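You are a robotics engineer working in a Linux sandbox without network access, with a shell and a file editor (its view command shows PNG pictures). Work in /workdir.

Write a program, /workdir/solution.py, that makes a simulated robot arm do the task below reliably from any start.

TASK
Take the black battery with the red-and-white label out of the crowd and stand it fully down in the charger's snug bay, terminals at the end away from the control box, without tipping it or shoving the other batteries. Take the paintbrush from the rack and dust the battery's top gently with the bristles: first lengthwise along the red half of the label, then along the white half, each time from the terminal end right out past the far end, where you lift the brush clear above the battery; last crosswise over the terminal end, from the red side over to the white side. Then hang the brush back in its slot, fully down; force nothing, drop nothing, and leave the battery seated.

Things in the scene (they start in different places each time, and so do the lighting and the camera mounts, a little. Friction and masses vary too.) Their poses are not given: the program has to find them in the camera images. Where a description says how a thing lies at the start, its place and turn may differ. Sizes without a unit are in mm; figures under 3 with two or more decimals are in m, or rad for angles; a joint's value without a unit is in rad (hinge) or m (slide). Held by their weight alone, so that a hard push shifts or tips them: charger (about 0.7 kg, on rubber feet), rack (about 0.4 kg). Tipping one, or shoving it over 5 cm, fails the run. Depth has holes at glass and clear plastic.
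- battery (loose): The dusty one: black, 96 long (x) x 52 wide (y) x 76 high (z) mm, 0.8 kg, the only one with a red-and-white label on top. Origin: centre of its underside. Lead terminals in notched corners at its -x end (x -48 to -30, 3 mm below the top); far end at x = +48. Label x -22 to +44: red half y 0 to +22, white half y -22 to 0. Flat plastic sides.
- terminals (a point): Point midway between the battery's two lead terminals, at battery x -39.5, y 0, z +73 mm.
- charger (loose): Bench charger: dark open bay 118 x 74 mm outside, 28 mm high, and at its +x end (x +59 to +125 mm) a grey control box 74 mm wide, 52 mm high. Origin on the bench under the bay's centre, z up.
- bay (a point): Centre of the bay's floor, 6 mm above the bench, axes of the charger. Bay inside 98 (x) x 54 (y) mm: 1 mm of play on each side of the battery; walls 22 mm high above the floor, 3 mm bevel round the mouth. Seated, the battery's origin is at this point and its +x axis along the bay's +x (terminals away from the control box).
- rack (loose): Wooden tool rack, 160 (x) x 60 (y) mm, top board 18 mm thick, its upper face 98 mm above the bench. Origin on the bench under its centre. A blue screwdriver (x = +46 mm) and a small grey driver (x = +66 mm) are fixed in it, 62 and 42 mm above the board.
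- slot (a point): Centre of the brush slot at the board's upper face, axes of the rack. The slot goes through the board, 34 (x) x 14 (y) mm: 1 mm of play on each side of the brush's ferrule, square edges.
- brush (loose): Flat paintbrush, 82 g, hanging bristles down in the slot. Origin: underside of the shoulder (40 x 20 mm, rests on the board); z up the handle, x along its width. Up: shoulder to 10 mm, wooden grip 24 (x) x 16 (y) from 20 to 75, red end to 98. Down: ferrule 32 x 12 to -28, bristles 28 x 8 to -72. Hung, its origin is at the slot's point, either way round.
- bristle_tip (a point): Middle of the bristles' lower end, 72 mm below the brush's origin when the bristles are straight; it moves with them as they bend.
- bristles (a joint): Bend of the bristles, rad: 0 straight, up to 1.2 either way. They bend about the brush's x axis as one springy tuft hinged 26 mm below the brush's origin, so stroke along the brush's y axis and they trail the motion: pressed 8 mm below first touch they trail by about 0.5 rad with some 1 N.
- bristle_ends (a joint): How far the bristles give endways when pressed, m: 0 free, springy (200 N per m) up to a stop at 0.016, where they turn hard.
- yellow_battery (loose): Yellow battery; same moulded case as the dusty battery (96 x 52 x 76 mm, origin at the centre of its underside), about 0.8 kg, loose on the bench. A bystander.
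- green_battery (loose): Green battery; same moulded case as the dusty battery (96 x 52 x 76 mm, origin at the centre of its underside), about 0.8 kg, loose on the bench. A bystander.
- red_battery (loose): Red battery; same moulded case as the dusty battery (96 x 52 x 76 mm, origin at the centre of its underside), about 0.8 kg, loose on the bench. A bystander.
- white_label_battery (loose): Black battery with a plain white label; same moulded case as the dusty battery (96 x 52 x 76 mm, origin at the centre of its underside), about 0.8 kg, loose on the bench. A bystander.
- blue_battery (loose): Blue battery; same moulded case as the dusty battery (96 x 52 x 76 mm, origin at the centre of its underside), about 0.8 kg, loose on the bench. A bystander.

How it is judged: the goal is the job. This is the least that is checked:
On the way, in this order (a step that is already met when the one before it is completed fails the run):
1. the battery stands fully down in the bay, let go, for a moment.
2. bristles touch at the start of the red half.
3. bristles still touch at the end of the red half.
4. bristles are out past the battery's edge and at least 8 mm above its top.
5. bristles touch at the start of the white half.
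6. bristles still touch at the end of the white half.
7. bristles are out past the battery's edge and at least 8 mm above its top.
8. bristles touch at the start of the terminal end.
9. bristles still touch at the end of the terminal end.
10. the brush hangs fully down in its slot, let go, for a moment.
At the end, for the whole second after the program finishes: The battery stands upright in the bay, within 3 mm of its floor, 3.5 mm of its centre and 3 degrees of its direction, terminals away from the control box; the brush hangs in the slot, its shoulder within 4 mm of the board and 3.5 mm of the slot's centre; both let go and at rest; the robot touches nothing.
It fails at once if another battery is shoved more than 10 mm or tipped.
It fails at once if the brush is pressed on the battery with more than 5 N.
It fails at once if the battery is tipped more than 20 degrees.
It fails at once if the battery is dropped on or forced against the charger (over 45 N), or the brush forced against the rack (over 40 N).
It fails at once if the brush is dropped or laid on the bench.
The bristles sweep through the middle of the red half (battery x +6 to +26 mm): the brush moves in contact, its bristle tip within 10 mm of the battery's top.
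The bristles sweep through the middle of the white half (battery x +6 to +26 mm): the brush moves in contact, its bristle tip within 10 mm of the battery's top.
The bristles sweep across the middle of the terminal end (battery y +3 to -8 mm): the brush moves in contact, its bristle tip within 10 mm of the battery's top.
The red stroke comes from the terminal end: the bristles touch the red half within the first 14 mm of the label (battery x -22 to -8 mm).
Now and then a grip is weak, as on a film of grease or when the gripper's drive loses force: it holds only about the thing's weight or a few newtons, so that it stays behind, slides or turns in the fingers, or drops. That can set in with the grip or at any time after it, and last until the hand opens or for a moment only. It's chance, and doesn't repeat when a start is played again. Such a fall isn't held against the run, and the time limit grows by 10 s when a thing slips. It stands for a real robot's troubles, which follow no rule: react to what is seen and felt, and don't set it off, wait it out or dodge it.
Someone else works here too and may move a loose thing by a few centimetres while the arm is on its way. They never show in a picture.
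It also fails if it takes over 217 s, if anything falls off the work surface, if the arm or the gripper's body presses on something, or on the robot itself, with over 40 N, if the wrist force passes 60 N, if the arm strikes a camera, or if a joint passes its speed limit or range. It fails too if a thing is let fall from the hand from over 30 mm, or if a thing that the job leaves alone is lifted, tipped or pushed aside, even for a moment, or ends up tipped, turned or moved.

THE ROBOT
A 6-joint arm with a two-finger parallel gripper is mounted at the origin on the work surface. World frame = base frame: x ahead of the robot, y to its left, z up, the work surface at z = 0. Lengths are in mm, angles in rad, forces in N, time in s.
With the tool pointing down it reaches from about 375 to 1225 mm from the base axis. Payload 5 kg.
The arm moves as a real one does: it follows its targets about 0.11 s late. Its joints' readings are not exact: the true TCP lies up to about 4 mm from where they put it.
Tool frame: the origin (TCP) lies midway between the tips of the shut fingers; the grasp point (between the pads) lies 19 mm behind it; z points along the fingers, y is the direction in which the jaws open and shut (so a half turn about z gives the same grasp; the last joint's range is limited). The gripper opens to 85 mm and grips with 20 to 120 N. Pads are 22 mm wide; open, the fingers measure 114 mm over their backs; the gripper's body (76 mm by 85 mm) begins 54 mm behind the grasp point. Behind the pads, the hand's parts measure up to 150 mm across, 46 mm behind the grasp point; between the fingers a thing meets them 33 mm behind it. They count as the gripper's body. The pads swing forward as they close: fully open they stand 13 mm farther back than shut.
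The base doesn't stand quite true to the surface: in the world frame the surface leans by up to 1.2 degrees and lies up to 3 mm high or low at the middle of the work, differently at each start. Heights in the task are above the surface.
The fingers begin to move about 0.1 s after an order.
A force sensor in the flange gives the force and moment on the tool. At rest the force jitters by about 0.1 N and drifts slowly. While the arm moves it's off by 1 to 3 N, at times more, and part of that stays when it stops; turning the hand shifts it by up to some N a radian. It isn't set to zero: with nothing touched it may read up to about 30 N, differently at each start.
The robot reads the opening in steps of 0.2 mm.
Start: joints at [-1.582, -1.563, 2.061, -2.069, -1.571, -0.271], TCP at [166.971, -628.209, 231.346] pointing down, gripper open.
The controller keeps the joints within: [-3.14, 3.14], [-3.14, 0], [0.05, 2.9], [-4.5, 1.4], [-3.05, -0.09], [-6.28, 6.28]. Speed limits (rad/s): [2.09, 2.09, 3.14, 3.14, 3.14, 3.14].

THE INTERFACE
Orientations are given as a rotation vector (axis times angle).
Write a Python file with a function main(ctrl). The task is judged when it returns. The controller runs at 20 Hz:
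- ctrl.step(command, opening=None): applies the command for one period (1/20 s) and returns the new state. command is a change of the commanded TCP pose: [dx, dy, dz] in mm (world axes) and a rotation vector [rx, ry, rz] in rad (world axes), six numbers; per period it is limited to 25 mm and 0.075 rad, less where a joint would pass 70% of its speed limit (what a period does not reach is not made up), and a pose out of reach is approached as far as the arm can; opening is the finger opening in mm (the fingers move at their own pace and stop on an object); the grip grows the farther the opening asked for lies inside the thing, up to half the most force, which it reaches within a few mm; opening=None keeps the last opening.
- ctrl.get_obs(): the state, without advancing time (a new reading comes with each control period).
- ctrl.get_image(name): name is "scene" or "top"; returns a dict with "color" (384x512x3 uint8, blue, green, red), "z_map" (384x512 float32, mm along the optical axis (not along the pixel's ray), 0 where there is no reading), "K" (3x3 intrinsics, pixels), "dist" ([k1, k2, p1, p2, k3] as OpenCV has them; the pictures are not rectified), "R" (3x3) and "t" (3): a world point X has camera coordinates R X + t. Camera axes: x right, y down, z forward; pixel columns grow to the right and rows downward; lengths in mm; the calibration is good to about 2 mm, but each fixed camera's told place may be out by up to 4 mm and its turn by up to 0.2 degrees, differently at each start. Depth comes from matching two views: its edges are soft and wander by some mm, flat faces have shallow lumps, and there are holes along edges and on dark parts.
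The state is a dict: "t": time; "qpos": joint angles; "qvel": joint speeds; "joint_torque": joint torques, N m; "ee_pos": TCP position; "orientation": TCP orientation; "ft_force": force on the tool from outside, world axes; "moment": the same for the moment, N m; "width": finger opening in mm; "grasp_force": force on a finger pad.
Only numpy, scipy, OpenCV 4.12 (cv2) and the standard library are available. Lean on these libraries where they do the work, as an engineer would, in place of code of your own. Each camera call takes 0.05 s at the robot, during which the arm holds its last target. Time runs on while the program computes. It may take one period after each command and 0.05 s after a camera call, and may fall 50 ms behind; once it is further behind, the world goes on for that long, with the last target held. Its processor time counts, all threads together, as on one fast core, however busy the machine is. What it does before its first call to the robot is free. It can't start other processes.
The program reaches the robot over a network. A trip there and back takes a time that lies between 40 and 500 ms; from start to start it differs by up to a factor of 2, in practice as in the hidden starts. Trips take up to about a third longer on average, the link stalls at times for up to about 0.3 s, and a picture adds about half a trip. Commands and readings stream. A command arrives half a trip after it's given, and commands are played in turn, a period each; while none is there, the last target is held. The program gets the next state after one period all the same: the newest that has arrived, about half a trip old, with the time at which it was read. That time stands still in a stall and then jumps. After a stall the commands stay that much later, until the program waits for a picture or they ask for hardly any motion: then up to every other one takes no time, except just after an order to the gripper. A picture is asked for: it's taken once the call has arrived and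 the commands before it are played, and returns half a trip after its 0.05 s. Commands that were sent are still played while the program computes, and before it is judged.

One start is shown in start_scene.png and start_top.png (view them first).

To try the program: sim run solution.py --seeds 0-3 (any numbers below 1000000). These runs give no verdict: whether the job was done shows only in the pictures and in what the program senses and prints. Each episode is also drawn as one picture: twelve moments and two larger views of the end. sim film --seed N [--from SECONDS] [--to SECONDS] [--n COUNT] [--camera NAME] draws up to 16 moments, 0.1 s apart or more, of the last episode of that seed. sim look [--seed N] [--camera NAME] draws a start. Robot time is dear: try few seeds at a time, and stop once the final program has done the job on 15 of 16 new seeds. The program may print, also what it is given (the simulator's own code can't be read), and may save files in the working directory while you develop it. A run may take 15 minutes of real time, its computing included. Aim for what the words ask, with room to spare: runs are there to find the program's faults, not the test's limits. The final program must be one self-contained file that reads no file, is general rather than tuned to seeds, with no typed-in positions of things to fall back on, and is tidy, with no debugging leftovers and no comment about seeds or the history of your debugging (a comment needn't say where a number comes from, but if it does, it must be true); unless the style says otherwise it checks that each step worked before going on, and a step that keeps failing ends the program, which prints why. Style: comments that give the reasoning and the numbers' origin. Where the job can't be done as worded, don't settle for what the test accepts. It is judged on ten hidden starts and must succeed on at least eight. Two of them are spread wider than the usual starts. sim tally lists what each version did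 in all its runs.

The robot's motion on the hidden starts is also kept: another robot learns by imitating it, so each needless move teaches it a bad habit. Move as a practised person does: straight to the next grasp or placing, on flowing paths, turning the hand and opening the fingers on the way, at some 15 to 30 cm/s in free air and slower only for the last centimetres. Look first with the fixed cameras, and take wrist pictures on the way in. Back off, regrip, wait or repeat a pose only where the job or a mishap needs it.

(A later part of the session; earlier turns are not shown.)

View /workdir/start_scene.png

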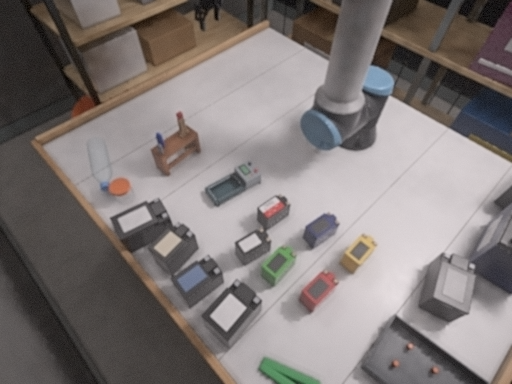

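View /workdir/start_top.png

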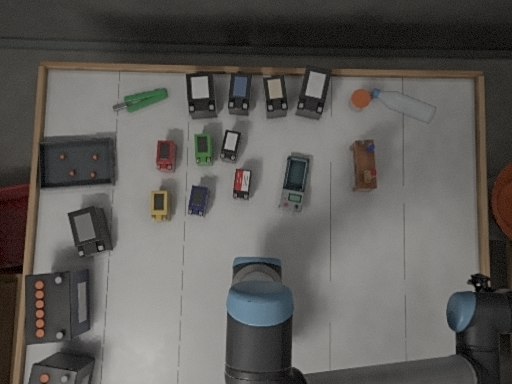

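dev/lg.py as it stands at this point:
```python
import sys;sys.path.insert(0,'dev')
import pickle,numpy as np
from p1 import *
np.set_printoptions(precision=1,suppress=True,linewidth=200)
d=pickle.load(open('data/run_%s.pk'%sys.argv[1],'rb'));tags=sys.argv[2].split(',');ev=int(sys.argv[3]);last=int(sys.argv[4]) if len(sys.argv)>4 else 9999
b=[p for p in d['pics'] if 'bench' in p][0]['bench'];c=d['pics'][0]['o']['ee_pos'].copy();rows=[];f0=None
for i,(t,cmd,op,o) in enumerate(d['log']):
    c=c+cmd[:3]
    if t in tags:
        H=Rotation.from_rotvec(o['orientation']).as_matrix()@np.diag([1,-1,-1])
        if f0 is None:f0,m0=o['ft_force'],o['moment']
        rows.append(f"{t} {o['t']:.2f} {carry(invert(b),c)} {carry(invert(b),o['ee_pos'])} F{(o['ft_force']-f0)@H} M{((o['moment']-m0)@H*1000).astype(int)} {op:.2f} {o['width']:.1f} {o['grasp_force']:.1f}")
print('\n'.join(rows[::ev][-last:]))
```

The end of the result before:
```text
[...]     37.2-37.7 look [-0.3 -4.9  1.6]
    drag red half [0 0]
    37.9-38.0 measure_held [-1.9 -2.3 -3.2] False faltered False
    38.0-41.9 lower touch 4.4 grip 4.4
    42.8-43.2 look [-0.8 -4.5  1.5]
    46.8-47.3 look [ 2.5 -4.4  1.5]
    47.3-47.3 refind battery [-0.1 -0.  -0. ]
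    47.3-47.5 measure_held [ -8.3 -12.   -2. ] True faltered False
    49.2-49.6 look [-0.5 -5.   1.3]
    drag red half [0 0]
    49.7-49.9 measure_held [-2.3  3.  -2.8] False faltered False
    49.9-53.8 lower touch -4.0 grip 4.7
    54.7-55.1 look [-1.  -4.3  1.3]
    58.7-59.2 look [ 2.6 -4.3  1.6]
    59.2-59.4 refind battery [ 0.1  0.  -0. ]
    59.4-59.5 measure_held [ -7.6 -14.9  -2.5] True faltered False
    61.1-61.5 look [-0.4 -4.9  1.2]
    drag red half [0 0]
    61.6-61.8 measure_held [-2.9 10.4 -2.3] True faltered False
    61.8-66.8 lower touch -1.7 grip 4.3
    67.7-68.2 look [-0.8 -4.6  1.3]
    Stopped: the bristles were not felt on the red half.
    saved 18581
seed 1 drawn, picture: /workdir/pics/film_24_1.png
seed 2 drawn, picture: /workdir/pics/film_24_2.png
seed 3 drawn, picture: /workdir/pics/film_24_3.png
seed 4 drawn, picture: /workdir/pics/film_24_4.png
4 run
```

```bash
cd /workdir; python3 dev/lg.py 6566 insert_battery 3 | tail -75; python3 dev/lg.py 18581 insert_battery 3 | sed -n 12,38p
```

```text
insert_battery 10.62 [ 431.1 -148.    72.6] [ 430.6 -147.5  102.7] F[-0.8  1.4 -1.6] M[16  7 12] 51.90 51.3 63.8
insert_battery 10.78 [ 431.1 -148.    69.4] [ 430.6 -147.5   84.2] F[ 1.2 -0.8  1.1] M[-113  -97   16] 51.90 51.7 40.0
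insert_battery 10.88 [ 431.1 -148.    68.2] [ 430.5 -147.5   76.3] F[-0.   0.8 -0.7] M[0 3 7] 51.90 51.9 10.0
insert_battery 11.07 [ 431.1 -148.    67. ] [ 430.6 -147.5   69.7] F[0.3 0.2 0.1] M[8 0 1] 51.90 51.9 10.0
insert_battery 11.22 [ 431.1 -148.    65.8] [ 430.6 -147.6   68.1] F[0.3 0.6 0.3] M[ 3 -1 16] 51.90 51.9 10.0
insert_battery 11.38 [ 431.1 -148.    65. ] [ 430.6 -147.6   66.8] F[-0.3  0.6  0.2] M[ 3 -4  7] 51.90 51.9 10.0
insert_battery 11.52 [ 431.1 -148.    63.8] [ 430.6 -147.6   65.7] F[-0.   1.   0.3] M[ -4 -10   7] 51.90 51.9 10.0
insert_battery 11.68 [ 431.1 -148.    62.6] [ 430.6 -147.6   64.6] F[0.3 1.1 0.8] M[ 42 -40  21] 51.90 51.9 10.1
insert_battery 11.78 [ 431.1 -148.    62.1] [ 430.8 -147.8   64.1] F[ 2.9 -0.3  8.2] M[-395 -777  138] 51.90 51.9 11.0
insert_battery 11.97 [ 431.1 -148.    62.1] [ 431.1 -148.2   63.2] F[14.6 -6.6 34.5] M[-2709 -3770   357] 51.90 51.9 16.9
insert_battery 12.12 [ 431.1 -148.    62.1] [ 431.2 -148.4   62.8] F[19.5 -9.5 45.5] M[-3704 -5103   411] 51.90 51.9 20.6
insert_battery 12.28 [ 431.1 -148.    62.1] [ 431.2 -148.4   62.8] F[19.9 -9.8 46. ] M[-3801 -5189   416] 51.90 51.9 20.7
insert_battery 12.43 [ 431.1 -148.    63.3] [ 431.2 -148.4   62.8] F[20.  -9.9 46. ] M[-3801 -5186   412] 51.90 51.9 20.7
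insert_battery 12.57 [ 431.1 -148.    64.1] [ 431.2 -148.4   62.8] F[20.  -9.9 46.2] M[-3801 -5184   416] 51.90 51.9 20.7
insert_battery 12.72 [ 431.1 -148.    64.1] [ 431.1 -148.2   63.1] F[10.7 -2.1 20.8] M[-1053 -2678   286] 51.90 51.9 16.8
insert_battery 12.85 [ 431.1 -148.    64.1] [ 430.9 -148.    63.8] F[2.9 2.2 4.3] M[ 582 -759   20] 51.90 51.9 13.6
insert_battery 13.02 [ 431.1 -148.    64.1] [ 430.8 -147.9   63.9] F[2.1 3.2 2.8] M[ 807 -498  -15] 51.90 51.9 13.4
insert_battery 13.18 [ 431.1 -148.    64.1] [ 430.8 -147.9   63.9] F[2.1 3.1 2.7] M[ 808 -495  -15] 51.90 51.9 13.4
insert_battery 13.32 [ 431.2 -149.6   64.1] [ 430.8 -147.9   63.9] F[2.2 3.  3. ] M[ 797 -492  -22] 51.90 51.9 13.4
insert_battery 13.47 [ 431.2 -149.7   64.1] [ 430.8 -148.    63.9] F[2.2 2.9 3. ] M[ 759 -486  -22] 51.90 51.9 13.4
insert_battery 13.62 [ 431.2 -149.7   64.1] [ 430.7 -148.5   63.7] F[ 2.6 -1.6  3.2] M[-668 -523   84] 51.90 51.9 14.5
insert_battery 13.75 [ 431.2 -149.7   64.1] [ 430.7 -149.1   63.6] F[ 2.  -1.6  2.7] M[-583 -474   71] 51.90 51.9 14.3
insert_battery 13.92 [ 431.2 -149.7   64.1] [ 430.7 -149.2   63.6] F[ 1.9 -2.1  2.6] M[-638 -455   80] 51.90 51.9 14.3
insert_battery 14.03 [ 431.2 -149.7   64.1] [ 430.7 -149.2   63.6] F[ 1.8 -2.1  2.4] M[-631 -441   71] 51.90 51.9 14.3
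insert_battery 14.22 [ 431.2 -149.7   64.1] [ 430.7 -149.2   63.6] F[ 1.9 -1.9  2.3] M[-640 -455   67] 51.95 51.9 14.3
insert_battery 14.38 [ 431.2 -149.7   64.1] [ 430.7 -149.2   63.6] F[ 1.9 -2.   2.6] M[-638 -455   72] 51.95 51.9 14.3
insert_battery 14.53 [ 431.2 -149.7   64.1] [ 430.7 -149.2   63.6] F[ 2.1 -2.   2.3] M[-629 -459   68] 51.95 51.9 13.5
insert_battery 14.65 [ 431.2 -149.7   64.1] [ 430.7 -149.2   63.6] F[ 2.  -1.7  2.5] M[-631 -459   76] 51.95 51.9 13.5
insert_battery 14.81 [ 431.2 -149.7   64.1] [ 430.7 -149.2   63.6] F[ 1.9 -1.8  2.3] M[-631 -456   72] 51.95 51.9 13.5
insert_battery 14.97 [ 431.2 -149.7   64.1] [ 430.7 -149.2   63.6] F[ 1.9 -2.   2.3] M[-625 -456   78] 52.00 51.9 13.5
insert_battery 15.11 [ 431.2 -149.7   64.1] [ 430.7 -149.2   63.6] F[ 1.9 -1.8  2.3] M[-624 -451   81] 52.00 51.9 13.5
insert_battery 15.26 [ 431.2 -149.7   64.1] [ 430.7 -149.2   63.6] F[ 1.9 -1.8  2.1] M[-595 -474   73] 52.00 51.9 11.4
insert_battery 15.43 [ 431.2 -149.7   63.6] [ 430.7 -149.2   63.6] F[ 1.8 -1.7  2.2] M[-593 -467   66] 52.00 51.9 11.4
insert_battery 15.53 [ 431.2 -149.7   62.5] [ 430.7 -149.2   63.6] F[ 2.  -1.9  2.1] M[-599 -481   63] 52.00 51.9 11.4
insert_battery 15.69 [ 431.2 -149.7   61.3] [ 430.7 -149.2   63.5] F[ 3.2 -2.4  4. ] M[-778 -786   79] 52.00 51.9 11.6
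insert_battery 15.87 [ 431.2 -149.7   60.9] [ 430.7 -149.4   62.6] F[ 8.4 -2.8 11.3] M[ -968 -1871    60] 52.00 51.9 10.0
insert_battery 16.02 [ 431.2 -149.7   60.9] [ 430.8 -149.5   61.6] F[ 9.1 -1.9 13.1] M[ -758 -2082    82] 52.00 51.9 6.6
insert_battery 16.18 [ 431.2 -149.7   60.9] [ 430.8 -149.6   60.8] F[ 8.5 -0.6 11.4] M[ -419 -2003    94] 52.00 51.9 4.1
insert_battery 16.30 [ 431.2 -149.7   60.9] [ 430.8 -149.6   60.7] F[ 8.7 -0.9 11.7] M[ -464 -2101   103] 52.00 51.9 4.1
insert_battery 16.47 [ 431.2 -149.7   60.9] [ 430.8 -149.6   60.7] F[ 8.7 -0.9 11.9] M[ -482 -2090   106] 52.00 51.9 4.1
insert_battery 16.62 [ 431.2 -149.7   62.7] [ 430.8 -149.6   60.7] F[ 8.7 -1.  11.9] M[ -472 -2095   102] 52.00 51.9 4.1
insert_battery 16.74 [ 431.2 -149.7   62.9] [ 430.8 -149.6   60.7] F[ 8.2 -0.7 11.1] M[ -394 -1997   102] 52.00 51.9 4.0
insert_battery 16.93 [ 431.2 -149.7   62.9] [ 430.8 -149.4   61.8] F[2.6 0.9 4.8] M[ 101 -604   56] 52.00 51.9 2.0
insert_battery 17.07 [ 431.2 -149.7   62.9] [ 431.  -149.5   62.7] F[1.3 0.6 4.9] M[  13 -232   -6] 52.00 51.9 1.6
insert_battery 17.19 [ 431.2 -149.7   62.9] [ 431.  -149.5   62.7] F[1.2 0.5 4.4] M[  87 -187  -15] 52.00 51.9 1.8
insert_battery 17.38 [ 431.  -149.9   62.9] [ 431.  -149.5   62.7] F[1.3 0.5 4.4] M[  92 -188   -8] 52.00 51.9 1.8
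insert_battery 17.52 [ 429.9 -150.8   62.9] [ 431.  -149.5   62.7] F[1.1 0.6 4.5] M[  86 -184   -3] 52.00 51.9 1.8
insert_battery 17.65 [ 429.9 -150.8   62.7] [ 431.  -149.6   62.7] F[0.5 0.2 4.5] M[-29  53  -1] 52.00 51.9 1.8
insert_battery 17.82 [ 429.9 -150.8   61.7] [ 430.2 -150.4   62.9] F[-2.8 -2.   6.9] M[-502  809  -49] 52.00 51.9 1.8
insert_battery 17.98 [ 429.9 -150.8   60.9] [ 430.1 -150.6   62.8] F[-4.  -3.3  9.4] M[-1000  1141   -77] 52.00 51.9 2.6
insert_battery 18.10 [ 429.9 -150.8   60.9] [ 430.2 -150.6   62.3] F[-4.3 -1.8  9.1] M[-598 1087  -36] 52.00 51.9 3.0
insert_battery 18.27 [ 429.9 -150.8   60.9] [ 430.  -150.6   61.1] F[ 0.2 -4.5 15.7] M[-1555   -53    45] 52.00 51.9 3.8
insert_battery 18.40 [ 429.9 -150.8   60.9] [ 430.  -150.6   61. ] F[ 0.5 -4.6 16. ] M[-1620  -123    48] 52.00 51.9 3.9
insert_battery 18.53 [ 429.9 -150.8   60.9] [ 430.  -150.6   61. ] F[ 0.8 -4.8 16.4] M[-1644  -161    44] 52.00 51.9 3.9
insert_battery 18.72 [ 429.9 -150.8   62.7] [ 430.  -150.6   61. ] F[ 0.8 -4.8 16.2] M[-1643  -155    43] 52.00 51.9 3.9
insert_battery 18.87 [ 429.9 -150.8   62.9] [ 430.  -150.6   61. ] F[ 0.6 -4.3 15.6] M[-1552   -95    47] 52.00 51.9 3.8
insert_battery 19.01 [ 429.9 -150.8   62.9] [ 429.7 -150.5   61.8] F[-0.2  0.9  3.2] M[-13 175  35] 52.00 51.9 2.7
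insert_battery 19.14 [ 429.9 -150.8   62.9] [ 429.7 -150.5   62.6] F[0.  1.  3.3] M[-1 65 45] 52.00 51.9 2.5
insert_battery 19.31 [ 429.9 -150.8   62.9] [ 429.7 -150.5   62.7] F[-0.5  1.4  2.8] M[ 90 177  44] 52.00 51.9 2.6
insert_battery 19.48 [ 429.9 -150.4   62.9] [ 429.7 -150.5   62.7] F[-0.5  1.1  2.6] M[ 95 190  45] 52.00 51.9 2.6
insert_battery 19.62 [ 429.6 -149.1   62.9] [ 429.7 -150.5   62.7] F[-0.3  1.4  2.7] M[ 91 187  44] 52.00 51.9 2.6
insert_battery 19.76 [ 429.6 -149.1   62.7] [ 429.7 -150.4   62.7] F[-0.2  2.2  2.6] M[328 124  45] 52.00 51.9 2.7
insert_battery 19.93 [ 429.6 -149.1   61.7] [ 429.5 -149.3   62.8] F[0.4 3.4 3.2] M[747 -41  22] 52.00 51.9 3.8
insert_battery 20.07 [ 429.6 -149.1   60.5] [ 429.5 -149.2   62.8] F[2.3 4.2 6.5] M[ 851 -502   13] 52.00 51.9 4.0
insert_battery 20.23 [ 429.6 -149.1   60.1] [ 429.7 -149.5   62.3] F[ 2.3  2.3 12.9] M[ 527 -558   39] 52.00 51.9 2.8
insert_battery 20.37 [ 429.6 -149.1   60.1] [ 429.9 -149.5   61.3] F[ 0.6  1.5 13.3] M[274 -81  40] 52.00 51.9 3.0
insert_battery 20.52 [ 429.6 -149.1   60.1] [ 430.  -149.5   60.6] F[ 0.2  1.4 13.8] M[250 -59  37] 52.00 51.9 3.1
insert_battery 20.67 [ 429.6 -149.1   60.1] [ 430.  -149.5   60.5] F[ 0.4  1.4 14. ] M[ 208 -124   42] 52.00 51.9 3.2
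insert_battery 20.82 [ 429.6 -149.1   60.4] [ 430.  -149.5   60.5] F[ 0.6  1.5 14.3] M[ 205 -137   35] 52.00 51.9 3.2
insert_battery 20.97 [ 429.6 -149.1   62.1] [ 430.  -149.5   60.5] F[ 0.4  1.4 14.3] M[ 209 -141   51] 52.00 51.9 3.2
insert_battery 21.11 [ 429.6 -149.1   62.1] [ 430.  -149.4   60.6] F[-1.2  3.3  8.8] M[716 369  50] 52.00 51.9 2.8
insert_battery 21.27 [ 429.6 -149.1   62.1] [ 429.4 -148.9   61.4] F[-0.5  2.5 -1.5] M[656 114  46] 52.00 51.9 6.1
insert_battery 21.41 [ 429.6 -149.1   62.1] [ 429.3 -148.8   61.7] F[-0.3  2.6 -1.4] M[701 122  62] 52.00 51.9 6.1
insert_battery 21.57 [ 429.6 -149.1   62.1] [ 429.2 -148.8   61.7] F[-0.1  2.7 -1.3] M[717 130  57] 52.00 51.9 6.1
insert_battery 21.72 [ 429.9 -150.1   62.1] [ 429.2 -148.8   61.8] F[-0.3  2.6 -1.4] M[712 137  64] 52.00 51.9 6.1
insert_battery 12.48 [651.2 -92.7  68.2] [650.7 -92.4  67.6] F[-0.6 -0.3 -0.2] M[-13  28  -9] 51.90 51.9 14.9
insert_battery 12.63 [651.2 -92.7  68.2] [650.7 -92.4  67.6] F[-0.8 -0.1 -0. ] M[ -7  25 -13] 51.95 51.9 15.0
insert_battery 12.76 [651.2 -92.7  68.2] [650.7 -92.4  67.6] F[-0.7 -0.3 -0.1] M[-11  25 -14] 51.95 51.9 14.9
insert_battery 12.94 [651.2 -92.7  67.4] [650.7 -92.4  67.6] F[-0.6 -0.1 -0.1] M[-12  22  -9] 51.95 51.9 12.4
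insert_battery 13.07 [651.2 -92.7  66.2] [650.7 -92.4  67.6] F[-0.8 -0.3  0.1] M[ -8  25 -13] 51.95 51.9 12.4
insert_battery 13.23 [651.2 -92.7  65. ] [650.7 -92.4  66.5] F[-0.4 -0.4  0.4] M[-12  23  -5] 51.95 51.9 12.4
insert_battery 13.38 [651.2 -92.7  63.8] [650.7 -92.4  65.3] F[-0.2 -0.5  0.4] M[-13  34  -5] 51.95 51.9 12.4
insert_battery 13.53 [651.2 -92.7  62.4] [650.9 -92.5  64.3] F[-1.2 -0.4  3.7] M[-67 154  -7] 51.95 51.9 12.6
insert_battery 13.68 [651.2 -92.7  62.4] [651.4 -92.6  63.5] F[-2.9 -2.5  8. ] M[-557  538  -52] 51.95 51.9 12.0
insert_battery 13.83 [651.2 -92.7  62.4] [651.8 -92.7  62.9] F[-5.  -3.7  9.9] M[-1016   927  -136] 51.95 51.9 10.7
insert_battery 13.99 [651.2 -92.7  62.4] [651.8 -92.7  62.9] F[-4.8 -3.6 10.2] M[-995  876 -143] 51.95 51.9 10.7
insert_battery 14.12 [651.2 -92.7  62.7] [651.8 -92.7  62.9] F[-4.5 -3.3 10.2] M[-998  861 -144] 51.95 51.9 10.7
insert_battery 14.28 [651.2 -92.7  64.4] [651.8 -92.7  62.9] F[-4.7 -3.6 10.2] M[-996  884 -135] 51.95 51.9 10.7
insert_battery 14.43 [651.2 -92.7  64.4] [651.5 -92.6  63.5] F[-4.2 -1.4  3.1] M[-451 1011  -63] 51.95 51.9 9.8
insert_battery 14.57 [651.2 -92.7  64.4] [651.1 -92.5  64.1] F[-2.9 -1.2  1.3] M[-324  704  -26] 51.95 51.9 7.2
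insert_battery 14.73 [651.2 -92.7  64.4] [651.1 -92.5  64.2] F[-3.  -1.2  1.2] M[-293  747  -26] 51.95 51.9 7.0
insert_battery 14.88 [652.2 -92.9  64.4] [651.1 -92.5  64.2] F[-3.1 -1.2  1.2] M[-295  745  -31] 51.95 51.9 7.0
insert_battery 15.03 [652.9 -93.   64.4] [651.1 -92.5  64.2] F[-2.7 -0.7  1. ] M[-269  618  -34] 51.95 51.9 7.0
insert_battery 15.18 [652.9 -93.   64. ] [652.1 -92.7  63.9] F[-0.5  0.4 -0.4] M[  8  42 -19] 51.95 51.9 7.0
insert_battery 15.34 [652.9 -93.   62.8] [652.4 -92.8  63.8] F[-0.7  0.2 -0.1] M[  0  19 -12] 51.95 51.9 7.0
insert_battery 15.48 [652.9 -93.   61.6] [652.4 -92.8  63.1] F[-0.2  0.3 -0. ] M[ -3  28 -16] 51.95 51.9 7.0
insert_battery 15.63 [652.9 -93.   60.1] [652.4 -92.8  62. ] F[-0.4  0.3  0.3] M[ 0 44 -7] 51.95 51.9 7.0
insert_battery 15.78 [652.9 -93.   59.3] [652.4 -92.8  60.8] F[-0.2  0.4  0.6] M[  4  38 -11] 51.95 51.9 7.0
insert_battery 15.93 [652.9 -93.   57.1] [652.4 -92.8  59.6] F[-0.7  0.5  0.5] M[ 3 49 -9] 51.95 51.9 7.0
insert_battery 16.08 [652.9 -93.   53.4] [652.4 -92.8  58.1] F[-0.1  0.3  0.2] M[ 9 46  0] 51.95 51.9 7.0
insert_battery 16.23 [652.9 -93.   49.6] [652.4 -92.8  56.6] F[0.5 0.1 0.3] M[ 4  6 -5] 51.95 51.9 7.0
insert_battery 16.38 [652.9 -93.   46.3] [652.4 -92.8  53.6] F[-0.   0.6 -0.1] M[ 15  21 -14] 51.95 51.9 7.0
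```

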